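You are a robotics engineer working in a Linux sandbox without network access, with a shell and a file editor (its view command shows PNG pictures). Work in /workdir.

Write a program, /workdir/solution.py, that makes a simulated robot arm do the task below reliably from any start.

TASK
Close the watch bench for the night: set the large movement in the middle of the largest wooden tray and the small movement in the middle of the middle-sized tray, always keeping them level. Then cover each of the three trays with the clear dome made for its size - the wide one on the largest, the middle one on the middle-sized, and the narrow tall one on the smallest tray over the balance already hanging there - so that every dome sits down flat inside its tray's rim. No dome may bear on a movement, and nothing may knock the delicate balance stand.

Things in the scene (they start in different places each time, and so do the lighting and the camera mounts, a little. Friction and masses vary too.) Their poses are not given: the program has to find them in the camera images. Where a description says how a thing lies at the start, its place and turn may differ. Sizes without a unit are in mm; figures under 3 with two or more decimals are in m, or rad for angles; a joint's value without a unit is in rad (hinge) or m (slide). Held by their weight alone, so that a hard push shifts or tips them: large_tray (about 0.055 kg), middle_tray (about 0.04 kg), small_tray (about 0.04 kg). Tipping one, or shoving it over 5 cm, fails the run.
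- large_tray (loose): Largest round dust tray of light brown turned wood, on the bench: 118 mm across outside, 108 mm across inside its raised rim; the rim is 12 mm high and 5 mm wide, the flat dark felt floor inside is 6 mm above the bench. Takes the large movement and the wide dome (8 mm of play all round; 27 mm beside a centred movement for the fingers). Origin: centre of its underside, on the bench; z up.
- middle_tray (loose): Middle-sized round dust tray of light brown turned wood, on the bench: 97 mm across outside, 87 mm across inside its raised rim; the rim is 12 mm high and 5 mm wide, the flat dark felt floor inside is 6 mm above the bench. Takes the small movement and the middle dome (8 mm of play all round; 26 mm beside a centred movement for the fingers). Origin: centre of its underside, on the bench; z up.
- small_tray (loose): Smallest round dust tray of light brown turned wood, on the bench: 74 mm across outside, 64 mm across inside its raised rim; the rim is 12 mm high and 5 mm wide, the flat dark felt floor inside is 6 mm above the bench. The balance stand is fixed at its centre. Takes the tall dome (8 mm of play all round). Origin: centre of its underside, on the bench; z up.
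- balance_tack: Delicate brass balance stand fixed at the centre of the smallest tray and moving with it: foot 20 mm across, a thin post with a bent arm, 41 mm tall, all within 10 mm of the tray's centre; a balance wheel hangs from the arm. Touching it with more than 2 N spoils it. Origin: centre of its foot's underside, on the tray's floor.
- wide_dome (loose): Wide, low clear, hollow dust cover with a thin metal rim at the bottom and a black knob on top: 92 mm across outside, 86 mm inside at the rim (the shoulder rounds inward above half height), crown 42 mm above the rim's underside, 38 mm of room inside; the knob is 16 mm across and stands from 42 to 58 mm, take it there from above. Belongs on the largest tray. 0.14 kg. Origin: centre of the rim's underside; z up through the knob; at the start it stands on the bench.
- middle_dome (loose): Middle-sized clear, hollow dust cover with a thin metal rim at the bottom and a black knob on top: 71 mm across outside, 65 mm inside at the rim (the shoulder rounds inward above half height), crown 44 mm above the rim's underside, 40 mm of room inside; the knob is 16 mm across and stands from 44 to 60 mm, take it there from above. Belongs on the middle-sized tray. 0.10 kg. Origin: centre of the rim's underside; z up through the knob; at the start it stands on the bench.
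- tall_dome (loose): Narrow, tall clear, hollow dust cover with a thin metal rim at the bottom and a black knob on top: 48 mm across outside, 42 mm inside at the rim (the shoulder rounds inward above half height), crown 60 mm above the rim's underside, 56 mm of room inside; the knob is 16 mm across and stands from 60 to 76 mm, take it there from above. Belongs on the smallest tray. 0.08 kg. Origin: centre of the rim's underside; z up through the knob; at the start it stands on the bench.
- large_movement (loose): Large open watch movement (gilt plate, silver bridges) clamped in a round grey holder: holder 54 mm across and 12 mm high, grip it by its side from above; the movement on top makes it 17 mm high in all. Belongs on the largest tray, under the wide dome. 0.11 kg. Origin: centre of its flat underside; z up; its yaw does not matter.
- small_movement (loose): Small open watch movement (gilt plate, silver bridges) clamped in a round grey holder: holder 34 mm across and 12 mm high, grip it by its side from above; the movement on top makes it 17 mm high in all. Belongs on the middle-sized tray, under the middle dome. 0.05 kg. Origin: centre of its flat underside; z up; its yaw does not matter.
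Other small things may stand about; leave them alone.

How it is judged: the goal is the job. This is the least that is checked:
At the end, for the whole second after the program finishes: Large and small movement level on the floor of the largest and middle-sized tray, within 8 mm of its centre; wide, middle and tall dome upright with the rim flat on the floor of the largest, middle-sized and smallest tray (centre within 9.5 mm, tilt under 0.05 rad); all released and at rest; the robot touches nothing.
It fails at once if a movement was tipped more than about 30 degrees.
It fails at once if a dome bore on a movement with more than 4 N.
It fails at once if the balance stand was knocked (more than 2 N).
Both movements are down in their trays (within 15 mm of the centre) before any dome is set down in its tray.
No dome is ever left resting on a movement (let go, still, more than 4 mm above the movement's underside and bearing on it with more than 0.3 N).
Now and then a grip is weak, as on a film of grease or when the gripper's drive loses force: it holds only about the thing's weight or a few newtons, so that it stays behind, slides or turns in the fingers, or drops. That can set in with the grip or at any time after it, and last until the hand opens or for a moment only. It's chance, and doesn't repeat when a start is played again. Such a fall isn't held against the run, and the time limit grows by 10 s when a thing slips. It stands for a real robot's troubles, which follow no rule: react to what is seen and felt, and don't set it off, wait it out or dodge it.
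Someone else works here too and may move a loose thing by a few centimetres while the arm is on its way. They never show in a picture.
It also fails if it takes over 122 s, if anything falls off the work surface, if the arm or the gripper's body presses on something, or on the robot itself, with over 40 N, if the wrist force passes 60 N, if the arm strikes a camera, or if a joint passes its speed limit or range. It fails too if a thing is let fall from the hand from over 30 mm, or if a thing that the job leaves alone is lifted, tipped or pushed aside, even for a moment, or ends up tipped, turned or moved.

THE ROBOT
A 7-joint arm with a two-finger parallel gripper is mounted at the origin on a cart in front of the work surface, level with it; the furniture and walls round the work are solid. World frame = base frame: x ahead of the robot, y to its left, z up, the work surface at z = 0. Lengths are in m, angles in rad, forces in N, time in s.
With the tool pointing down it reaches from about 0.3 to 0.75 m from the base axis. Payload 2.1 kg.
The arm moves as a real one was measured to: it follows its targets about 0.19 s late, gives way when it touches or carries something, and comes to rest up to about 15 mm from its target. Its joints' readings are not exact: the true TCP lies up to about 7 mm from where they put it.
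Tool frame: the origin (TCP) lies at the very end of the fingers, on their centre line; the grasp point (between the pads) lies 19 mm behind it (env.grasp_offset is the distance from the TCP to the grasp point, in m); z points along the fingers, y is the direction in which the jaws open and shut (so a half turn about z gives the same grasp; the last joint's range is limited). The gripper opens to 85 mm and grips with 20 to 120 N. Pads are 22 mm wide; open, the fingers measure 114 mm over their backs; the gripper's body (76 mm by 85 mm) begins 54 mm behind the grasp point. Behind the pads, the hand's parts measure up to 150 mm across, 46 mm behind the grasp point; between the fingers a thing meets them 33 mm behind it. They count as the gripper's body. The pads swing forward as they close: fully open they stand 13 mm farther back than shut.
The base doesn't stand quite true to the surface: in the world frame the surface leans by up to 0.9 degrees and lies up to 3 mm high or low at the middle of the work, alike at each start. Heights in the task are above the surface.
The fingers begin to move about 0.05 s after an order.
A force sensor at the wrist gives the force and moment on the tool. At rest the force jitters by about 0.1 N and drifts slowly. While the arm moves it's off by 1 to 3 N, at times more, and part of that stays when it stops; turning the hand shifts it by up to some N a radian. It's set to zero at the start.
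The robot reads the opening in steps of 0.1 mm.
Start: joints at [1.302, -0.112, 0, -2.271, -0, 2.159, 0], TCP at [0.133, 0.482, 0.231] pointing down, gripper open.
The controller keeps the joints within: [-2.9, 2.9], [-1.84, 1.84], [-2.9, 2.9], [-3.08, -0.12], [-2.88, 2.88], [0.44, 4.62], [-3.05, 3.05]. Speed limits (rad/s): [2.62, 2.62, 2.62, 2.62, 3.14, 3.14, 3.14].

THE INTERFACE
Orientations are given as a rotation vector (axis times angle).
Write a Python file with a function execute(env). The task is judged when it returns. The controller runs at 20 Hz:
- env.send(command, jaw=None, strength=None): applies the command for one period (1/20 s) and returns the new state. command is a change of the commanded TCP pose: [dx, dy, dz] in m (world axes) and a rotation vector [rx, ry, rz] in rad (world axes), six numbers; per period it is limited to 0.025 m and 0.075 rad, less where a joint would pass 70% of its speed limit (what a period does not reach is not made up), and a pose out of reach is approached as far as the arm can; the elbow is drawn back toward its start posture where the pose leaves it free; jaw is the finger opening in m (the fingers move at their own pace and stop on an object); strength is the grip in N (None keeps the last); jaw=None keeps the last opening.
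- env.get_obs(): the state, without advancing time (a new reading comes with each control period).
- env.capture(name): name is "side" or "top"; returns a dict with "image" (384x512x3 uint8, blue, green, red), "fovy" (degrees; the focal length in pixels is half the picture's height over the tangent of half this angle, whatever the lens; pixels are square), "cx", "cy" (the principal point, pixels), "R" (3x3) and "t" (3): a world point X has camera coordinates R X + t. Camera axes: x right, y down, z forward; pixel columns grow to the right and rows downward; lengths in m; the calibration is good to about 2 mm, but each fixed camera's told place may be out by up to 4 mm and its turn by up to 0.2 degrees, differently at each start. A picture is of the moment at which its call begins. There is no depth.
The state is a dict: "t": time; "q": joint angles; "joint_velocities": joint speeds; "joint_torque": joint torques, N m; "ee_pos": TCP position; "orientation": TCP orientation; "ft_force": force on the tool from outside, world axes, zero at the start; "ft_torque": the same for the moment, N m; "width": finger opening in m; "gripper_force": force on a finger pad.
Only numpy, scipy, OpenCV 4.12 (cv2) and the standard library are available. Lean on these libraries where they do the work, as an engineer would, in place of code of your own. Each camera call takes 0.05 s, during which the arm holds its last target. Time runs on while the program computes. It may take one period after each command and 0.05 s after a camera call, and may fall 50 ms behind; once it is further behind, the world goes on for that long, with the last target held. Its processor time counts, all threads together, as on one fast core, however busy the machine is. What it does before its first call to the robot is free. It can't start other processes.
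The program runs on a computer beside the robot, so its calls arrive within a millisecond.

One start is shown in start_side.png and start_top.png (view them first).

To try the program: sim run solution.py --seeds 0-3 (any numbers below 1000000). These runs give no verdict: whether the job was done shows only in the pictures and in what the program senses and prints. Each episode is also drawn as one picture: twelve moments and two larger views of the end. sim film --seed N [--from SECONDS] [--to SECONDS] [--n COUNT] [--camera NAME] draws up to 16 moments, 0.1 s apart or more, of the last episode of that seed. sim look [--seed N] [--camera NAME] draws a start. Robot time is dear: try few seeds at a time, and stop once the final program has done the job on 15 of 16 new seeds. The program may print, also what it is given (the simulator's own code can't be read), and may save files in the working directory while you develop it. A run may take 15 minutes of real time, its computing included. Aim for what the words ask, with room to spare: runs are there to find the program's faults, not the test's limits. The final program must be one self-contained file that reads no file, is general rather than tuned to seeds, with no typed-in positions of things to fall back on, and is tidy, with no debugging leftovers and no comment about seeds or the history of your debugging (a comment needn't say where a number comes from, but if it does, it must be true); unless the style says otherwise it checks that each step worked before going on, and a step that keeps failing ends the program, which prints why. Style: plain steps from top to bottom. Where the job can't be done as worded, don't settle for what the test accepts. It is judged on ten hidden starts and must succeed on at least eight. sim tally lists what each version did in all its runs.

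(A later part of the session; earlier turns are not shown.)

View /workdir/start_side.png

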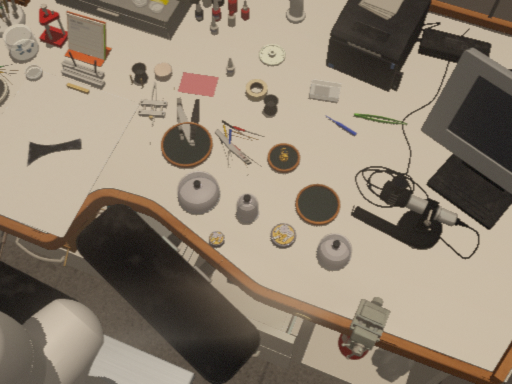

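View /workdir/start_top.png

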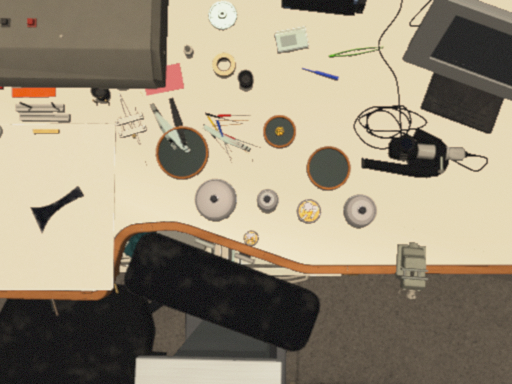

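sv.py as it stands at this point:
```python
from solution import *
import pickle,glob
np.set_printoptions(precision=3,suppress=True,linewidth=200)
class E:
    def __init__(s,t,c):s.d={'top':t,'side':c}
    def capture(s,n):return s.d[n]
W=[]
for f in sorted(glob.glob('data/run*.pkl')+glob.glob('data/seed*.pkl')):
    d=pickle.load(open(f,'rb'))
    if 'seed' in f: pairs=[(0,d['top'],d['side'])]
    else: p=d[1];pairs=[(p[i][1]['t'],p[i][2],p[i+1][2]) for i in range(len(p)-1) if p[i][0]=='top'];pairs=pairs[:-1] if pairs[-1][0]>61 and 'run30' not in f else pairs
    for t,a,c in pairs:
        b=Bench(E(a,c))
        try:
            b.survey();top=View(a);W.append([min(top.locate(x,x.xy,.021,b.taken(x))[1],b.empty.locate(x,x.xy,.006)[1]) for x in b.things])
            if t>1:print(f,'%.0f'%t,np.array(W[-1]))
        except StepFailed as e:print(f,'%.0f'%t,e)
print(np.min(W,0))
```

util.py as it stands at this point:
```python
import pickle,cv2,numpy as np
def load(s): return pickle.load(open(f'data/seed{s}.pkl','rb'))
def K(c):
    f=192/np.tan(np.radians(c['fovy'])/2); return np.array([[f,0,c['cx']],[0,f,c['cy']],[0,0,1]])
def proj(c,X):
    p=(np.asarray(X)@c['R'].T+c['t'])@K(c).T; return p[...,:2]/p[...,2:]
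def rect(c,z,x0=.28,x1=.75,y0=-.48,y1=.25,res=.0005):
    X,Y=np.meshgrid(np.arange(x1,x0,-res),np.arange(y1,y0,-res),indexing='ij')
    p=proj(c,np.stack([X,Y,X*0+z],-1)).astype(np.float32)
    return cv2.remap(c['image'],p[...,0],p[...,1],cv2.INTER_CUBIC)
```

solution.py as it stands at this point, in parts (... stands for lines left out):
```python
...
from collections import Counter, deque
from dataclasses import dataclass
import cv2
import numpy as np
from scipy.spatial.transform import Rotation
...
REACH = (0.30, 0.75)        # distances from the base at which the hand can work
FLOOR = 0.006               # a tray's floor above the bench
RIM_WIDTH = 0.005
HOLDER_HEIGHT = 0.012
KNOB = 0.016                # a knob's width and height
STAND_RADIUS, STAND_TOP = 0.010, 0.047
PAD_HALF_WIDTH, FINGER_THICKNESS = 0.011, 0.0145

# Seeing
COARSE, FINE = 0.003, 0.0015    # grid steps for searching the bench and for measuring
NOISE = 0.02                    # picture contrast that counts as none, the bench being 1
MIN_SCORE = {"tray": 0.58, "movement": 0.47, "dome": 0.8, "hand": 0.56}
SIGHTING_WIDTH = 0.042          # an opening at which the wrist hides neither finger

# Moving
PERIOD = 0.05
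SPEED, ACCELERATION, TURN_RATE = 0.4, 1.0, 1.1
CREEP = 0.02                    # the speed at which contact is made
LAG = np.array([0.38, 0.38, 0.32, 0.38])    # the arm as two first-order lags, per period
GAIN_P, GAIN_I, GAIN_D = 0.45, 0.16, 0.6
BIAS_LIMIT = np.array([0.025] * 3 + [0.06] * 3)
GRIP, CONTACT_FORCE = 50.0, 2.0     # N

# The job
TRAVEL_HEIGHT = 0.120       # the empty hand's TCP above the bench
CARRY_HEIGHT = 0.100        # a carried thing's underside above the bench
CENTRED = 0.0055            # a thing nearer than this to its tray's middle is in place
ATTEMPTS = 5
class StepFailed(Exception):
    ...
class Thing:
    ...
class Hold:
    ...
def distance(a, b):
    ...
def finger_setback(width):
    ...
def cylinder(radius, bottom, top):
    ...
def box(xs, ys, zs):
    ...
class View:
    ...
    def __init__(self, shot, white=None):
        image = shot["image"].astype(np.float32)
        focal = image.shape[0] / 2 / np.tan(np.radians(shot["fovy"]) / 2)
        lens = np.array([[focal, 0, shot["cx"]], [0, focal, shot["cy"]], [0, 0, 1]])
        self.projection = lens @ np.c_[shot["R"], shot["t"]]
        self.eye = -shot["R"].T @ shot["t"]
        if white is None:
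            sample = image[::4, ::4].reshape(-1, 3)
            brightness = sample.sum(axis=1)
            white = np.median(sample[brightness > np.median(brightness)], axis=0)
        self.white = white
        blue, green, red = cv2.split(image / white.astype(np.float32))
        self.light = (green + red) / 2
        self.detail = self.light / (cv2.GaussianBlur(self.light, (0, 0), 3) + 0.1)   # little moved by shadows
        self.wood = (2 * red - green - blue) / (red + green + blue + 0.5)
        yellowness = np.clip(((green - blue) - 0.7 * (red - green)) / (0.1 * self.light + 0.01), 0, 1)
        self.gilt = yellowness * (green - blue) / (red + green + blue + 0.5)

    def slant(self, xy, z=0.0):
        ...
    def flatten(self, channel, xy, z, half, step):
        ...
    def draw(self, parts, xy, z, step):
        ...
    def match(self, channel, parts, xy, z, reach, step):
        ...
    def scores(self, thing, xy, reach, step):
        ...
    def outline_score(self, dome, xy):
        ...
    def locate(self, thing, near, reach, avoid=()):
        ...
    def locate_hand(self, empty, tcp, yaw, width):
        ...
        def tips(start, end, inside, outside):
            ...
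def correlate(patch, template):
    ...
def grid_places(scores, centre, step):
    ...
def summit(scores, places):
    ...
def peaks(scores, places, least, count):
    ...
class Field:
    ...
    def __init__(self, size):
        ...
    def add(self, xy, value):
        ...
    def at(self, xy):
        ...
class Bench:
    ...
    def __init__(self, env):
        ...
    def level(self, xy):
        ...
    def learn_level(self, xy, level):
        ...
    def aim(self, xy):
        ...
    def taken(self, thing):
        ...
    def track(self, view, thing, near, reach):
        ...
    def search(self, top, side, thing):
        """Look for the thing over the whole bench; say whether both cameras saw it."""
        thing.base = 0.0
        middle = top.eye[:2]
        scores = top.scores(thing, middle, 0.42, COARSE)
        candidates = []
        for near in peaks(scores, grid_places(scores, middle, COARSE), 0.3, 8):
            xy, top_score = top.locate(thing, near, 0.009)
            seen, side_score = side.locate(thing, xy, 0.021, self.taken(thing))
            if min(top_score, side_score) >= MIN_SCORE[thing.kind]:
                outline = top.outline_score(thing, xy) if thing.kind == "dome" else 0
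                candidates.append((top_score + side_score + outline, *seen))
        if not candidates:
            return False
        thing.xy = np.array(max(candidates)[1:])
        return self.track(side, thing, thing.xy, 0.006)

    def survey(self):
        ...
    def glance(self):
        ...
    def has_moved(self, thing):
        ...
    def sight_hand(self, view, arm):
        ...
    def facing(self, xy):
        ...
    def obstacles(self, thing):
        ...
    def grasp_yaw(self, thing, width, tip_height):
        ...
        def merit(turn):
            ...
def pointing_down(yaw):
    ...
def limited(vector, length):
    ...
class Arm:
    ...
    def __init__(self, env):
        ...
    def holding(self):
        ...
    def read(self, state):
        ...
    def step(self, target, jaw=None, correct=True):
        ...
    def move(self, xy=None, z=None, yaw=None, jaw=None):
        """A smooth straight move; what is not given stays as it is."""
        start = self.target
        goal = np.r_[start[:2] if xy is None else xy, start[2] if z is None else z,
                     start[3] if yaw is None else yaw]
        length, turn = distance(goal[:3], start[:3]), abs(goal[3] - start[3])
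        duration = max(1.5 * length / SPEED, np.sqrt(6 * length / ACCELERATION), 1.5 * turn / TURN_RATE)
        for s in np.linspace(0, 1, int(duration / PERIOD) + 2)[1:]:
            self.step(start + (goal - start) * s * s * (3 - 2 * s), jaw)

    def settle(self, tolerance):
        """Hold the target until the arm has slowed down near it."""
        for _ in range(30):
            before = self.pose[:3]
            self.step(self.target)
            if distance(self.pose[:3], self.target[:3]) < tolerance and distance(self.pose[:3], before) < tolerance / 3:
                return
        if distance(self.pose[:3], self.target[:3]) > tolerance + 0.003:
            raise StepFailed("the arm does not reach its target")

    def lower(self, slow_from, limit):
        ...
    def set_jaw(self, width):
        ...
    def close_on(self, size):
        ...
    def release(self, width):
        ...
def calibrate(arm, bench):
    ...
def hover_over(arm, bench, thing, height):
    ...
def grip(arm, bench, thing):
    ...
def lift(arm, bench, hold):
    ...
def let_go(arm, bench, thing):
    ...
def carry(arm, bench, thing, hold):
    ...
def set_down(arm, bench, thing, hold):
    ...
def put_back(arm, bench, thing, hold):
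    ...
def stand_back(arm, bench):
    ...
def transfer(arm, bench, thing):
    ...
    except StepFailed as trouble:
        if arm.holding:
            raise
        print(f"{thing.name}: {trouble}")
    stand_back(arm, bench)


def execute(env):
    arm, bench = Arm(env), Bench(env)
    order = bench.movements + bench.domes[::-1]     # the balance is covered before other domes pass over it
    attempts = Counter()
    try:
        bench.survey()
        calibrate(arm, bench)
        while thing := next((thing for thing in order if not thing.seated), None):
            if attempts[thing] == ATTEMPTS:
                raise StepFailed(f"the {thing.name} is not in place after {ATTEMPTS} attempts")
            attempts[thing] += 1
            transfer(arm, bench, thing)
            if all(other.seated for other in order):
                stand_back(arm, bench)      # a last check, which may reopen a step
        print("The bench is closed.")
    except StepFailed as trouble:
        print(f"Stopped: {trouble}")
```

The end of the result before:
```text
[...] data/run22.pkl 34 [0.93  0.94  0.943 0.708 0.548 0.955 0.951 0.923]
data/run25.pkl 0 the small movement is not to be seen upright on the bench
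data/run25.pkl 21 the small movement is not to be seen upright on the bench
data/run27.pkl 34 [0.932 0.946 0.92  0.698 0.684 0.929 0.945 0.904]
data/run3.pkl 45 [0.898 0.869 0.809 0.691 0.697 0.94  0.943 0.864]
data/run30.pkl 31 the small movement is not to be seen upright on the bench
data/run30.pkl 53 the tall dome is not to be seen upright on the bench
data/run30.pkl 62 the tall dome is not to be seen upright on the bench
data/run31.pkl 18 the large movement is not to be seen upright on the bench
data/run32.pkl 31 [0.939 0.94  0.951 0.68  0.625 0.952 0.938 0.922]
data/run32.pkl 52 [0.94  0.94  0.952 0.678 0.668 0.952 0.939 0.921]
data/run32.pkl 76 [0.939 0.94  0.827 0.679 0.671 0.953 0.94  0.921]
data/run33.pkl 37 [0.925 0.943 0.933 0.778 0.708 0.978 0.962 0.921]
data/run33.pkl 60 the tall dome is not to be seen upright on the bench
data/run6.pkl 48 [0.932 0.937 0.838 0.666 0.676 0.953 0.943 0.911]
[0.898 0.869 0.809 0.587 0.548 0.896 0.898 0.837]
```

```bash
cd /workdir; python3 - <<'E'
from solution import *
import pickle,glob,util
np.set_printoptions(precision=3,suppress=True,linewidth=200)
log,pics=pickle.load(open('data/run30.pkl','rb'))
for l in log[-8:]:print(l['t'].__round__(2),l['ee_pos'],l['target'],l['joint_torque'][:4])
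P=[]
for f in glob.glob('data/run*.pkl'):
    L=[l['ee_pos'] for l in pickle.load(open(f,'rb'))[0] if l['ee_pos'][1]>.04];P.append((max(L,key=lambda p:p[0]),f))
for p,f in sorted(P,key=lambda p:-p[0][0])[:6]:print(p,f)
class E:
    def __init__(s,d):s.d=d
    def capture(s,n):return s.d[n]
T=[]
for k in range(20):
    b=Bench(E(util.load(k)));b.survey();T+=[t.xy for t in b.things if t.xy[1]>-.01]
print(np.array(sorted(T,key=lambda p:-p[0])[:8]).T)
log,pics=pickle.load(open('data/run25.pkl','rb'));t=Thing('SM','movement',.017,.017)
p=[l['ee_pos'] for l in log if 40<l['t']<41][0][:2]
for i in(0,1):print(View(pics[i][2]).locate(t,p,.02))
cv2.imwrite('pics/r.png',np.hstack([util.rect(pics[i][2],.012,p[0]-.1,p[0]+.1,p[1]-.1,p[1]+.1,.0003) for i in(0,1)]))
E
```

View /workdir/pics/r.png

```text
64.59 [0.53  0.182 0.153] [0.584 0.158 0.137 0.715] [ -0.125 -34.472  -0.105  22.678]
64.64 [0.544 0.173 0.15 ] [0.595 0.149 0.134 0.7  ] [ -0.071 -35.498  -0.362  22.693]
64.69 [0.557 0.164 0.147] [0.606 0.142 0.132 0.687] [ -0.024 -36.571  -0.556  22.708]
64.74 [0.57  0.156 0.144] [0.616 0.135 0.13  0.674] [ -0.09  -37.457  -0.68   22.787]
64.79 [0.581 0.148 0.141] [0.625 0.128 0.128 0.662] [  0.035 -38.699  -0.789  22.796]
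64.84 [0.592 0.14  0.139] [0.633 0.123 0.127 0.652] [  0.142 -39.766  -0.893  22.916]
64.89 [0.602 0.133 0.136] [0.64  0.118 0.125 0.643] [  0.163 -40.669  -0.994  22.917]
64.94 [0.612 0.126 0.133] [0.646 0.113 0.124 0.635] [  0.205 -41.396  -0.912  22.915]
[0.612 0.126 0.133] data/run30.pkl
[0.593 0.086 0.091] data/run3.pkl
[0.59  0.047 0.123] data/run4.pkl
[0.589 0.087 0.056] data/run11.pkl
[0.574 0.048 0.122] data/run9.pkl
[0.574 0.051 0.122] data/run5.pkl
[[ 0.588  0.586  0.585  0.582  0.581  0.569  0.562  0.557]
 [-0.007  0.088  0.004 -0.008  0.094 -0.004 -0.002  0.122]]
(array([ 0.402, -0.122]), 0.4574543833732605)
(array([ 0.405, -0.117]), 0.6058122515678406)
```

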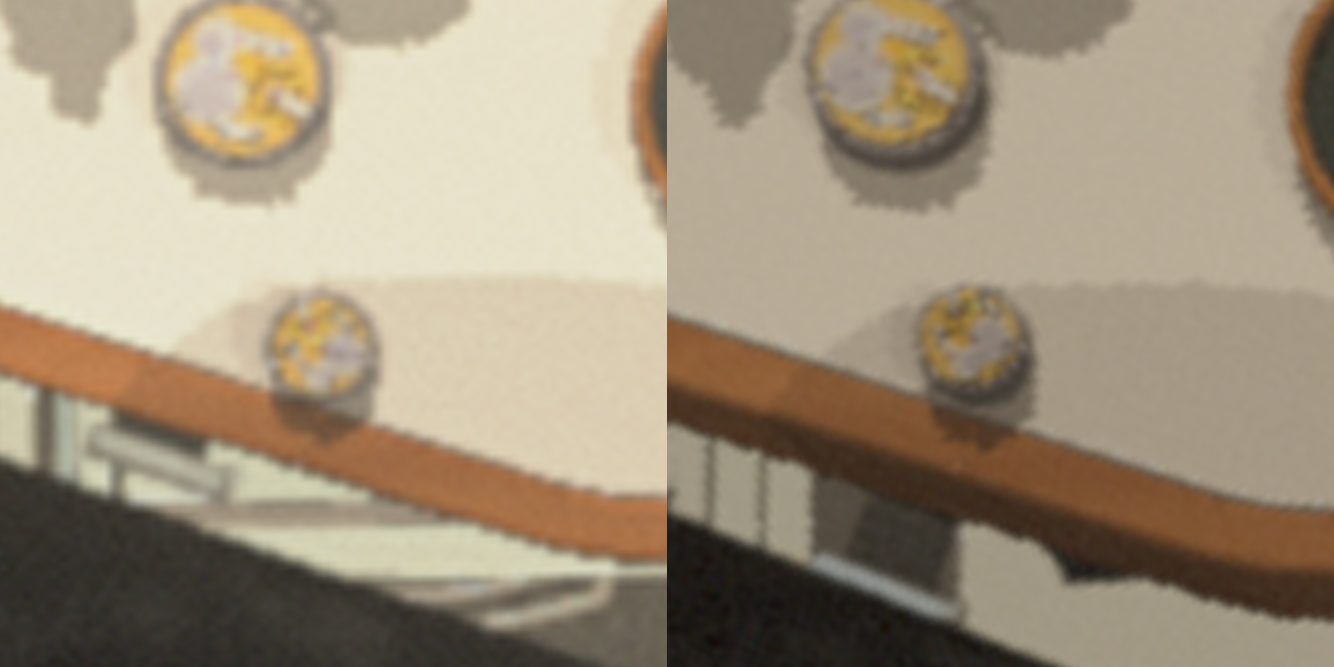

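```bash
cd /workdir; sed -i 's/1.5 \* gilt)/2 * gilt)/; s/if min(top_score, side_score) >= MIN_SCORE\[thing.kind\]:/if (top_score + side_score) \/ 2 >= MIN_SCORE[thing.kind]:/; s/"movement": 0.47/"movement": 0.45/' solution.py; python3 sv.py; python3 - <<'E'
import util,pickle,glob,numpy as np,cv2
from scipy.optimize import least_squares
np.set_printoptions(precision=3,suppress=True,linewidth=200)
# lamp outline in the top camera: near edge (along y) and right edge (along x), over many camera mounts
rows=[];cols=[]
for s in range(20):
    c=util.load(s)['top'];g=c['image'].astype(float).mean(2);w=np.median(g[150:220,20:100]);Ki=np.linalg.inv(util.K(c));eye=-c['R'].T@c['t']
    ray=lambda u,v:c['R'].T@Ki@[u,v,1]
    u=72;v=40+np.argmax(g[40:120,u]>.62*w);rows.append((eye,ray(u,v-.5)))
    v=35;u=120+np.argmax(g[v,120:220]>.7*w);cols.append((eye,ray(u-.5,v)))
for z in(.4,.45,.5,.55,.6):
    X=np.array([(e+r*(z-e[2])/r[2])[0] for e,r in rows]);Y=np.array([(e+r*(z-e[2])/r[2])[1] for e,r in cols]);print(z,np.median(X).round(3),np.median(abs(X-np.median(X))).round(4),np.median(Y).round(3),np.median(abs(Y-np.median(Y))).round(4))
P=[]
for f in glob.glob('data/run*.pkl'):
    L=np.array([l['ee_pos'] for l in pickle.load(open(f,'rb'))[0]]);d=np.linalg.norm(np.maximum([.665,.0]-L[:,:2],0),axis=1);P.append((d.min().round(3),L[d.argmin()].tolist(),f))
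for d,p,f in sorted(P)[:8]:print(d,np.array(p),f)
E
```

```text
data/run22.pkl 34 [0.93  0.94  0.943 0.771 0.548 0.955 0.951 0.923]
data/run25.pkl 21 [0.927 0.924 0.921 0.6   0.445 0.965 0.935 0.907]
data/run27.pkl 34 [0.932 0.946 0.92  0.767 0.684 0.929 0.945 0.904]
data/run3.pkl 45 [0.898 0.869 0.809 0.763 0.746 0.94  0.943 0.864]
data/run30.pkl 31 the small movement is not to be seen upright on the bench
data/run30.pkl 53 the tall dome is not to be seen upright on the bench
data/run30.pkl 62 the tall dome is not to be seen upright on the bench
data/run31.pkl 18 the large movement is not to be seen upright on the bench
data/run32.pkl 31 [0.939 0.94  0.951 0.764 0.625 0.952 0.938 0.922]
data/run32.pkl 52 [0.94  0.94  0.952 0.763 0.745 0.952 0.939 0.921]
data/run32.pkl 76 [0.939 0.94  0.827 0.764 0.746 0.953 0.94  0.921]
data/run33.pkl 37 [0.925 0.943 0.933 0.797 0.708 0.978 0.962 0.921]
data/run33.pkl 60 the tall dome is not to be seen upright on the bench
data/run6.pkl 48 [0.932 0.937 0.838 0.76  0.744 0.953 0.943 0.911]
[0.898 0.869 0.809 0.587 0.445 0.896 0.898 0.837]
0.4 0.657 0.0019 0.03 0.0015
0.45 0.646 0.0018 0.021 0.0013
0.5 0.635 0.0017 0.011 0.0012
0.55 0.624 0.0021 0.002 0.0014
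0.6 0.614 0.0023 -0.007 0.0017
0.049 [ 0.621 -0.022  0.122] data/run4.pkl
0.053 [0.612 0.126 0.133] data/run30.pkl
0.056 [ 0.619 -0.032  0.122] data/run5.pkl
0.056 [ 0.623 -0.036  0.121] data/run1.pkl
0.058 [ 0.613 -0.025  0.122] data/run9.pkl
0.062 [ 0.614 -0.035  0.123] data/run26.pkl
0.064 [ 0.621 -0.046  0.15 ] data/run3.pkl
0.067 [ 0.609 -0.037  0.123] data/run6.pkl
```

```bash
cd /workdir; python3 - <<'E'
s=open('solution.py').read()
def rep(a,b):
    global s
    assert a in s,a
    s=s.replace(a,b)
a=s.index('        """A smooth straight move;');b=s.index("    def settle(")
s=s[:a]+'''        """A smooth move; what is not given stays as it is.

        A long move to or from a far place bows in toward the base, so that the wrist does
        not sweep along whatever stands or hangs at the back of the bench.
        """
        start = self.target
        goal = np.r_[start[:2] if xy is None else xy, start[2] if z is None else z,
                     start[3] if yaw is None else yaw]
        via = (start + goal) / 2
        outer = max(start[:2], goal[:2], key=np.linalg.norm)
        if distance(start[:2], goal[:2]) > 0.1 and np.linalg.norm(outer) > SWING_RADIUS + 0.05:
            via[:2] = limited(outer, SWING_RADIUS)
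        length = distance(start[:3], via[:3]) + distance(via[:3], goal[:3])
        turn = abs(goal[3] - start[3])
        duration = max(1.5 * length / SPEED, np.sqrt(6 * length / ACCELERATION), 1.5 * turn / TURN_RATE)
        for t in np.linspace(0, 1, int(duration / PERIOD) + 2)[1:]:
            s = t * t * (3 - 2 * t)
            self.step((1 - s) ** 2 * start + 2 * s * (1 - s) * via + s ** 2 * goal, jaw)

'''+s[b:]
rep("CREEP = 0.02 ","SWING_RADIUS = 0.55             # the distance from the base that long moves bow in toward\nCREEP = 0.02 ")
rep("# an opening at which the wrist hides neither finger","# an opening at which the camera sees both fingers past the wrist")
rep('''        self.detail = self.light / (cv2.GaussianBlur(self.light, (0, 0), 3) + 0.1)   # little moved by shadows
''','''        self.detail = self.light / (cv2.GaussianBlur(self.light, (0, 0), 3) + 0.1)   # evens out shadows
''')
a=s.index("def execute(env)")
s=s[:a]+'''def execute(env):
    arm, bench = Arm(env), Bench(env)
    # The movements go first; then the tall dome, so that no other dome passes over the bare balance.
    order = bench.movements + bench.domes[::-1]
    attempts = Counter()
    try:
        # 1. Find everything.
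        bench.survey()

        # 2. Learn where the camera sees the hand.
        calibrate(arm, bench)

        # 3. Put each thing in its tray, trying again when a step goes wrong.
        waiting = order
        while waiting:
            thing = waiting[0]
            if attempts[thing] == ATTEMPTS:
                raise StepFailed(f"the {thing.name} is not in place after {ATTEMPTS} attempts")
            attempts[thing] += 1
            transfer(arm, bench, thing)

            # 4. When all seems done, stand back and check it.
            if all(other.seated for other in order):
                stand_back(arm, bench)
            waiting = [other for other in order if not other.seated]
        print("The bench is closed.")
    except StepFailed as trouble:
        print(f"Stopped: {trouble}")
'''
open('solution.py','w').write(s)
E
python3 -m pyflakes solution.py 2>&1 | head -3; sed -n 305,392p solution.py; sim run solution.py --seeds 100-107 | grep -v -e drawn -e printed
```

```text
        return circles

    def track(self, view, thing, near, reach):
        """Update the thing's place if it is seen within reach of near; say whether it was."""
        xy, score = view.locate(thing, near, reach, self.taken(thing))
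        unmoved = thing.xy is not None and distance(xy, thing.xy) < 0.004
        if score < MIN_SCORE[thing.kind] * (0.7 if unmoved else 1):
            return False
        in_tray = thing.kind != "tray" and any(distance(xy, tray.xy) < tray.radius for tray in self.trays)
        base = FLOOR if in_tray else 0.0
        thing.xy, thing.base = xy + view.slant(xy) * (base - thing.base), base
        return True

    def search(self, top, side, thing):
        """Look for the thing over the whole bench; say whether both cameras saw it."""
        thing.base = 0.0
        middle = top.eye[:2]
        scores = top.scores(thing, middle, 0.42, COARSE)
        candidates = []
        for near in peaks(scores, grid_places(scores, middle, COARSE), 0.3, 8):
            xy, top_score = top.locate(thing, near, 0.009)
            seen, side_score = side.locate(thing, xy, 0.021, self.taken(thing))
            if (top_score + side_score) / 2 >= MIN_SCORE[thing.kind]:
                outline = top.outline_score(thing, xy) if thing.kind == "dome" else 0
                candidates.append((top_score + side_score + outline, *seen))
        if not candidates:
            return False
        thing.xy = np.array(max(candidates)[1:])
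        return self.track(side, thing, thing.xy, 0.006)

    def survey(self):
        """Find every thing, the larger of a kind first. The arm must be out of the way."""
        top, side = View(self.env.capture("top")), View(self.env.capture("side"))
        self.empty = side
        for thing in self.things:
            if not thing.seated:
                thing.xy = None
        for thing in self.trays + self.domes + self.movements:
            if thing.seated:
                hidden = thing.kind == "movement" and any(
                    distance(dome.xy, thing.tray.xy) < dome.radius + thing.radius for dome in self.domes)
                thing.seated = hidden or (self.track(side, thing, thing.tray.xy, 0.015)
                                          and distance(thing.xy, thing.tray.xy) < CENTRED + 0.001)
            if not thing.seated and not self.search(top, side, thing):
                raise StepFailed(f"the {thing.name} is not to be seen upright on the bench")

    def glance(self):
        return View(self.env.capture("side"), self.empty.white)

    def has_moved(self, thing):
        """A quick look from close above: is the thing clearly seen somewhere else?"""
        before = thing.xy
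        if self.track(self.glance(), thing, before, 0.045) and distance(thing.xy, before) > 0.006:
            print(f"the {thing.name} has been moved")
            return True
        thing.xy = before
        return False

    def sight_hand(self, view, arm):
        """Learn the offset between the arm and the side camera, if the fingers show well."""
        tcp = arm.pose[:3]
        xy, score = view.locate_hand(self.empty, tcp, arm.pose[3], arm.width)
        as_expected = self.offset.measured and distance(xy - tcp[:2], self.offset.at(tcp[:2])) < 0.003
        if score >= MIN_SCORE["hand"] * (0.85 if as_expected else 1):
            self.offset.add(tcp[:2], xy - tcp[:2])

    def facing(self, xy):
        """The yaw at which the side camera looks between the fingers."""
        dx, dy = xy - self.empty.eye[:2]
        return np.arctan2(dy, dx)

    def obstacles(self, thing):
        """Everything but the thing, as upright cylinders (centre, radius, top)."""
        solids = [(self.balance_tray.xy, STAND_RADIUS, STAND_TOP)]
        for tray in self.trays:
            rim = cylinder(tray.radius - RIM_WIDTH / 2, 0, 0)[::2, :2]
            solids += [(tray.xy + point, RIM_WIDTH / 2, tray.height) for point in rim]
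        for other in self.movements + self.domes:
            if other is not thing:
                top = other.base + other.height
                solids.append((other.xy, other.radius, top - KNOB * (other.kind == "dome")))
                solids.append((other.xy, KNOB / 2, top))
        return [np.array(column) for column in zip(*solids)]

    def grasp_yaw(self, thing, width, tip_height):
        """The yaw nearest to facing the camera at which the open hand clears the neighbours."""
        centres, radii, tops = self.obstacles(thing)
        # The hand as blocks: height above the fingertips, half width, half length along the jaws.
seed 100: ran (82.57 s, 0.57 s of it while the program computed)
  peaks (forces smoothed over 0.04 s; joint_speed as a share of its limit): {'wrist_N': 13.1, 'joint_speed': 0.44}
    large movement: set down 1.3 mm from the middle of the large tray
    small movement: the grip faltered while lifting
    small movement: set down 0.7 mm from the middle of the middle tray
    tall dome: set down 2.9 mm from the middle of the small tray
    middle dome: set down 1.5 mm from the middle of the middle tray
    wide dome: set down 3.0 mm from the middle of the large tray
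    The bench is closed.
seed 101: ran (78.3 s, 0.65 s of it while the program computed)
  peaks (forces smoothed over 0.04 s; joint_speed as a share of its limit): {'wrist_N': 11.32, 'joint_speed': 0.5}
    large movement: set down 1.6 mm from the middle of the large tray
    small movement: set down 0.4 mm from the middle of the middle tray
    tall dome: set down 1.4 mm from the middle of the small tray
    middle dome: set down 0.3 mm from the middle of the middle tray
    wide dome: the grip faltered while lifting
    wide dome: set down 2.2 mm from the middle of the large tray
    The bench is closed.
seed 102: ran (84.22 s, 0.77 s of it while the program computed)
  peaks (forces smoothed over 0.04 s; joint_speed as a share of its limit): {'wrist_N': 15.1, 'joint_speed': 0.43}; upsets: ['large_movement was moved 26 mm at 2.3 s']
    the large movement has been moved
    large movement: set down 0.3 mm from the middle of the large tray
    small movement: the grip faltered while lifting
    small movement: set down 2.0 mm from the middle of the middle tray
    tall dome: set down 2.4 mm from the middle of the small tray
    middle dome: set down 1.9 mm from the middle of the middle tray
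    wide dome: set down 1.6 mm from the middle of the large tray
    The bench is closed.
seed 103: ran (66.68 s, 0.53 s of it while the program computed)
  peaks (forces smoothed over 0.04 s; joint_speed as a share of its limit): {'wrist_N': 10.95, 'joint_speed': 0.45}; upsets: ['large_movement was moved 18 mm at 3.7 s']
    the large movement has been moved
    large movement: set down 0.7 mm from the middle of the large tray
    small movement: set down 1.7 mm from the middle of the middle tray
    tall dome: set down 3.4 mm from the middle of the small tray
    middle dome: set down 0.6 mm from the middle of the middle tray
    wide dome: set down 2.0 mm from the middle of the large tray
    The bench is closed.
seed 104: ran (67.17 s, 0.42 s of it while the program computed)
  peaks (forces smoothed over 0.04 s; joint_speed as a share of its limit): {'wrist_N': 9.52, 'joint_speed': 0.48}
    large movement: set down 2.2 mm from the middle of the large tray
    small movement: set down 0.9 mm from the middle of the middle tray
    tall dome: set down 0.2 mm from the middle of the small tray
    middle dome: set down 2.1 mm from the middle of the middle tray
    wide dome: set down 2.2 mm from the middle of the large tray
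    The bench is closed.
seed 105: ran (83.58 s, 0.78 s of it while the program computed)
  peaks (forces smoothed over 0.04 s; joint_speed as a share of its limit): {'wrist_N': 12.67, 'joint_speed': 0.37}; upsets: ['large_movement was moved 29 mm at 5.9 s']
    the large movement has been moved
    large movement: set down 0.9 mm from the middle of the large tray
    small movement: set down 0.4 mm from the middle of the middle tray
    tall dome: the grip faltered while lifting
    tall dome: set down 2.0 mm from the middle of the small tray
    middle dome: set down 0.9 mm from the middle of the middle tray
    wide dome: set down 0.6 mm from the middle of the large tray
    The bench is closed.
seed 106: ran (65.38 s, 0.42 s of it while the program computed)
  peaks (forces smoothed over 0.04 s; joint_speed as a share of its limit): {'wrist_N': 11.57, 'joint_speed': 0.43}
    large movement: set down 3.0 mm from the middle of the large tray
    small movement: set down 1.3 mm from the middle of the middle tray
    tall dome: set down 0.5 mm from the middle of the small tray
    middle dome: set down 0.9 mm from the middle of the middle tray
    wide dome: set down 2.0 mm from the middle of the large tray
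    The bench is closed.
seed 107: ran (65.88 s, 0.48 s of it while the program computed)
  peaks (forces smoothed over 0.04 s; joint_speed as a share of its limit): {'wrist_N': 12.09, 'joint_speed': 0.44}
    large movement: set down 2.3 mm from the middle of the large tray
    small movement: set down 0.9 mm from the middle of the middle tray
    tall dome: set down 2.6 mm from the middle of the small tray
    middle dome: set down 1.0 mm from the middle of the middle tray
    wide dome: set down 4.1 mm from the middle of the large tray
    The bench is closed.
8 run
```

```bash
cd /workdir; sim run solution.py --seeds 108-115 | grep -v -e drawn -e printed; python3 - <<'E'
import cv2,glob,numpy as np
ims=[]
for s in range(100,116):
    im=cv2.imread(sorted(glob.glob(f'pics/film_*_{s}.png'))[-1])[675:,:600][90:320,130:480]
    im=cv2.resize(im,None,fx=1.4,fy=1.4,interpolation=cv2.INTER_CUBIC);cv2.putText(im,str(s),(200,310),0,.7,(255,0,0),2);ims.append(im)
cv2.imwrite('pics/ends.png',np.vstack([np.hstack(ims[i:i+4]) for i in range(0,16,4)]))
E
sim tally
```

View /workdir/pics/ends.png

```text
seed 108: ran (65.69 s, 0.64 s of it while the program computed)
  peaks (forces smoothed over 0.04 s; joint_speed as a share of its limit): {'wrist_N': 10.36, 'joint_speed': 0.4}; upsets: ['large_movement was moved 27 mm at 3.6 s']
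    the large movement has been moved
    large movement: set down 1.2 mm from the middle of the large tray
    small movement: set down 1.1 mm from the middle of the middle tray
    tall dome: set down 1.4 mm from the middle of the small tray
    middle dome: set down 1.1 mm from the middle of the middle tray
    wide dome: set down 2.0 mm from the middle of the large tray
    The bench is closed.
seed 109: ran (66.17 s, 0.47 s of it while the program computed)
  peaks (forces smoothed over 0.04 s; joint_speed as a share of its limit): {'wrist_N': 10.47, 'joint_speed': 0.42}
    large movement: set down 1.5 mm from the middle of the large tray
    small movement: set down 0.8 mm from the middle of the middle tray
    tall dome: set down 1.7 mm from the middle of the small tray
    middle dome: set down 1.1 mm from the middle of the middle tray
    wide dome: set down 1.4 mm from the middle of the large tray
    The bench is closed.
seed 110: ran (65.58 s, 0.53 s of it while the program computed)
  peaks (forces smoothed over 0.04 s; joint_speed as a share of its limit): {'wrist_N': 12.81, 'joint_speed': 0.38}
    large movement: set down 1.3 mm from the middle of the large tray
    small movement: set down 1.7 mm from the middle of the middle tray
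    tall dome: set down 1.1 mm from the middle of the small tray
    middle dome: set down 1.3 mm from the middle of the middle tray
    wide dome: set down 3.0 mm from the middle of the large tray
    The bench is closed.
seed 111: ran (67.04 s, 0.54 s of it while the program computed)
  peaks (forces smoothed over 0.04 s; joint_speed as a share of its limit): {'wrist_N': 10.8, 'joint_speed': 0.49}
    large movement: set down 1.3 mm from the middle of the large tray
    small movement: set down 1.3 mm from the middle of the middle tray
    tall dome: set down 2.9 mm from the middle of the small tray
    middle dome: set down 0.4 mm from the middle of the middle tray
    wide dome: set down 3.2 mm from the middle of the large tray
    The bench is closed.
seed 112: ran (67.61 s, 0.41 s of it while the program computed)
  peaks (forces smoothed over 0.04 s; joint_speed as a share of its limit): {'wrist_N': 12.42, 'joint_speed': 0.44}
    large movement: set down 0.3 mm from the middle of the large tray
    small movement: set down 1.4 mm from the middle of the middle tray
    tall dome: set down 1.8 mm from the middle of the small tray
    middle dome: set down 1.5 mm from the middle of the middle tray
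    wide dome: set down 0.2 mm from the middle of the large tray
    The bench is closed.
seed 113: ran (91.48 s, 0.73 s of it while the program computed)
  peaks (forces smoothed over 0.04 s; joint_speed as a share of its limit): {'wrist_N': 11.96, 'joint_speed': 0.41}
    large movement: set down 0.4 mm from the middle of the large tray
    small movement: set down 2.0 mm from the middle of the middle tray
    tall dome: the grip faltered while lifting
    tall dome: set down 0.4 mm from the middle of the small tray
    middle dome: set down 1.3 mm from the middle of the middle tray
    wide dome: it slipped out of the fingers
    wide dome: set down 0.7 mm from the middle of the large tray
    The bench is closed.
seed 114: ran (80.48 s, 0.78 s of it while the program computed)
  peaks (forces smoothed over 0.04 s; joint_speed as a share of its limit): {'wrist_N': 10.95, 'joint_speed': 0.45}
    large movement: set down 1.0 mm from the middle of the large tray
    small movement: set down 2.4 mm from the middle of the middle tray
    tall dome: the grip faltered while lifting
    tall dome: set down 1.6 mm from the middle of the small tray
    middle dome: set down 0.5 mm from the middle of the middle tray
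    wide dome: set down 2.4 mm from the middle of the large tray
    The bench is closed.
seed 115: ran (66.72 s, 0.47 s of it while the program computed)
  peaks (forces smoothed over 0.04 s; joint_speed as a share of its limit): {'wrist_N': 10.73, 'joint_speed': 0.55}
    large movement: set down 0.6 mm from the middle of the large tray
    small movement: set down 0.6 mm from the middle of the middle tray
    tall dome: set down 2.4 mm from the middle of the small tray
    middle dome: set down 1.6 mm from the middle of the middle tray
    wide dome: set down 0.9 mm from the middle of the large tray
    The bench is closed.
8 run
version 1, probe.py: 2 runs, on seeds 0-1; peak wrist force 0 N, highest fall 0 mm, largest shift of a thing to be left alone 0 mm
version 2, probe.py: 18 runs, on seeds 2-19; peak wrist force 0 N, highest fall 0 mm, largest shift of a thing to be left alone 0 mm
version 3, probe2.py: 1 runs, on seeds 11; peak wrist force 14 N, highest fall 0 mm, largest shift of a thing to be left alone 0 mm
version 4, dev.py: 1 runs, on seeds 11; peak wrist force 11 N, highest fall 0 mm, largest shift of a thing to be left alone 0 mm
version 5, dev.py: 2 runs, on seeds 0-1; peak wrist force 6 N, highest fall 0 mm, largest shift of a thing to be left alone 0 mm
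version 6, dev.py: 1 runs, on seeds 0; peak wrist force 1 N, highest fall 0 mm, largest shift of a thing to be left alone 0 mm
version 7, dev.py: 4 runs, on seeds 0-3; peak wrist force 16 N, highest fall 0 mm, largest shift of a thing to be left alone 0 mm
version 8, dev.py: 4 runs, on seeds 3-6; peak wrist force 13 N, highest fall 0 mm, largest shift of a thing to be left alone 0 mm
version 9, dev.py: 4 runs, on seeds 7-10; peak wrist force 13 N, highest fall 0 mm, largest shift of a thing to be left alone 0 mm
version 10, dev.py: 8 runs, on seeds 20-27; peak wrist force 16 N, highest fall 0 mm, largest shift of a thing to be left alone 0 mm
version 11, dev.py: 4 runs, on seeds 30-33; peak wrist force 15 N, highest fall 71 mm, largest shift of a thing to be left alone 0 mm
version 12, solution.py as it stands: 16 runs, on seeds 100-115; peak wrist force 15 N, highest fall 0 mm, largest shift of a thing to be left alone 0 mm
```

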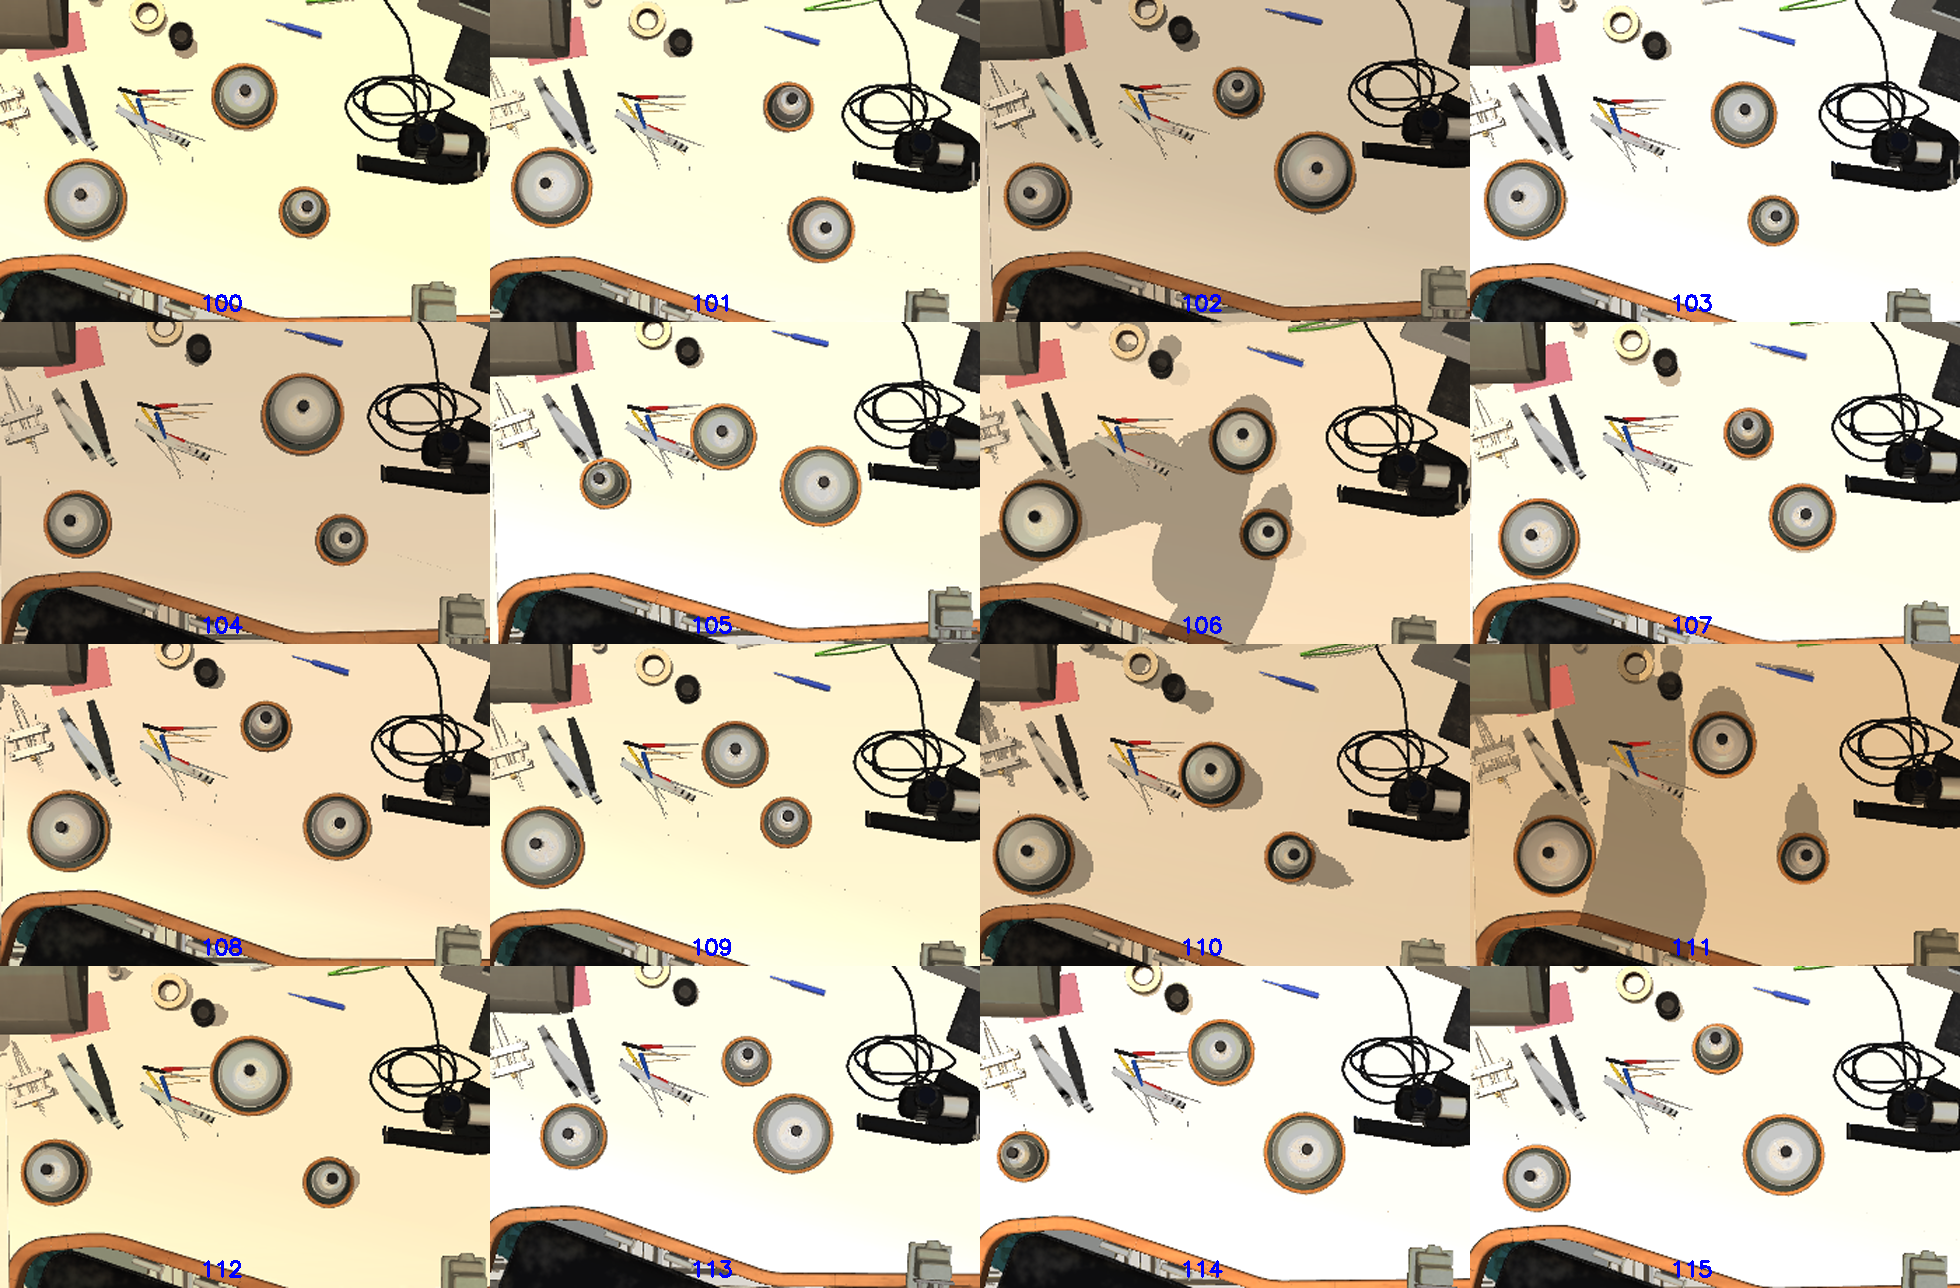

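```bash
cd /workdir; grep -n -i -e dbg -e seed -e pickle -e 'open(' solution.py; mkdir -p dev && mv $(ls *.py *.txt *.sh *.log | grep -v '^solution.py$') dev/; rm -rf __pycache__; ls; wc -l solution.py; sim tally | tail -1
```

```text
data
dev
pics
solution.py
start_side.png
start_top.png
734 solution.py
version 12, solution.py as it stands: 16 runs, on seeds 100-115; peak wrist force 15 N, highest fall 0 mm, largest shift of a thing to be left alone 0 mm
```

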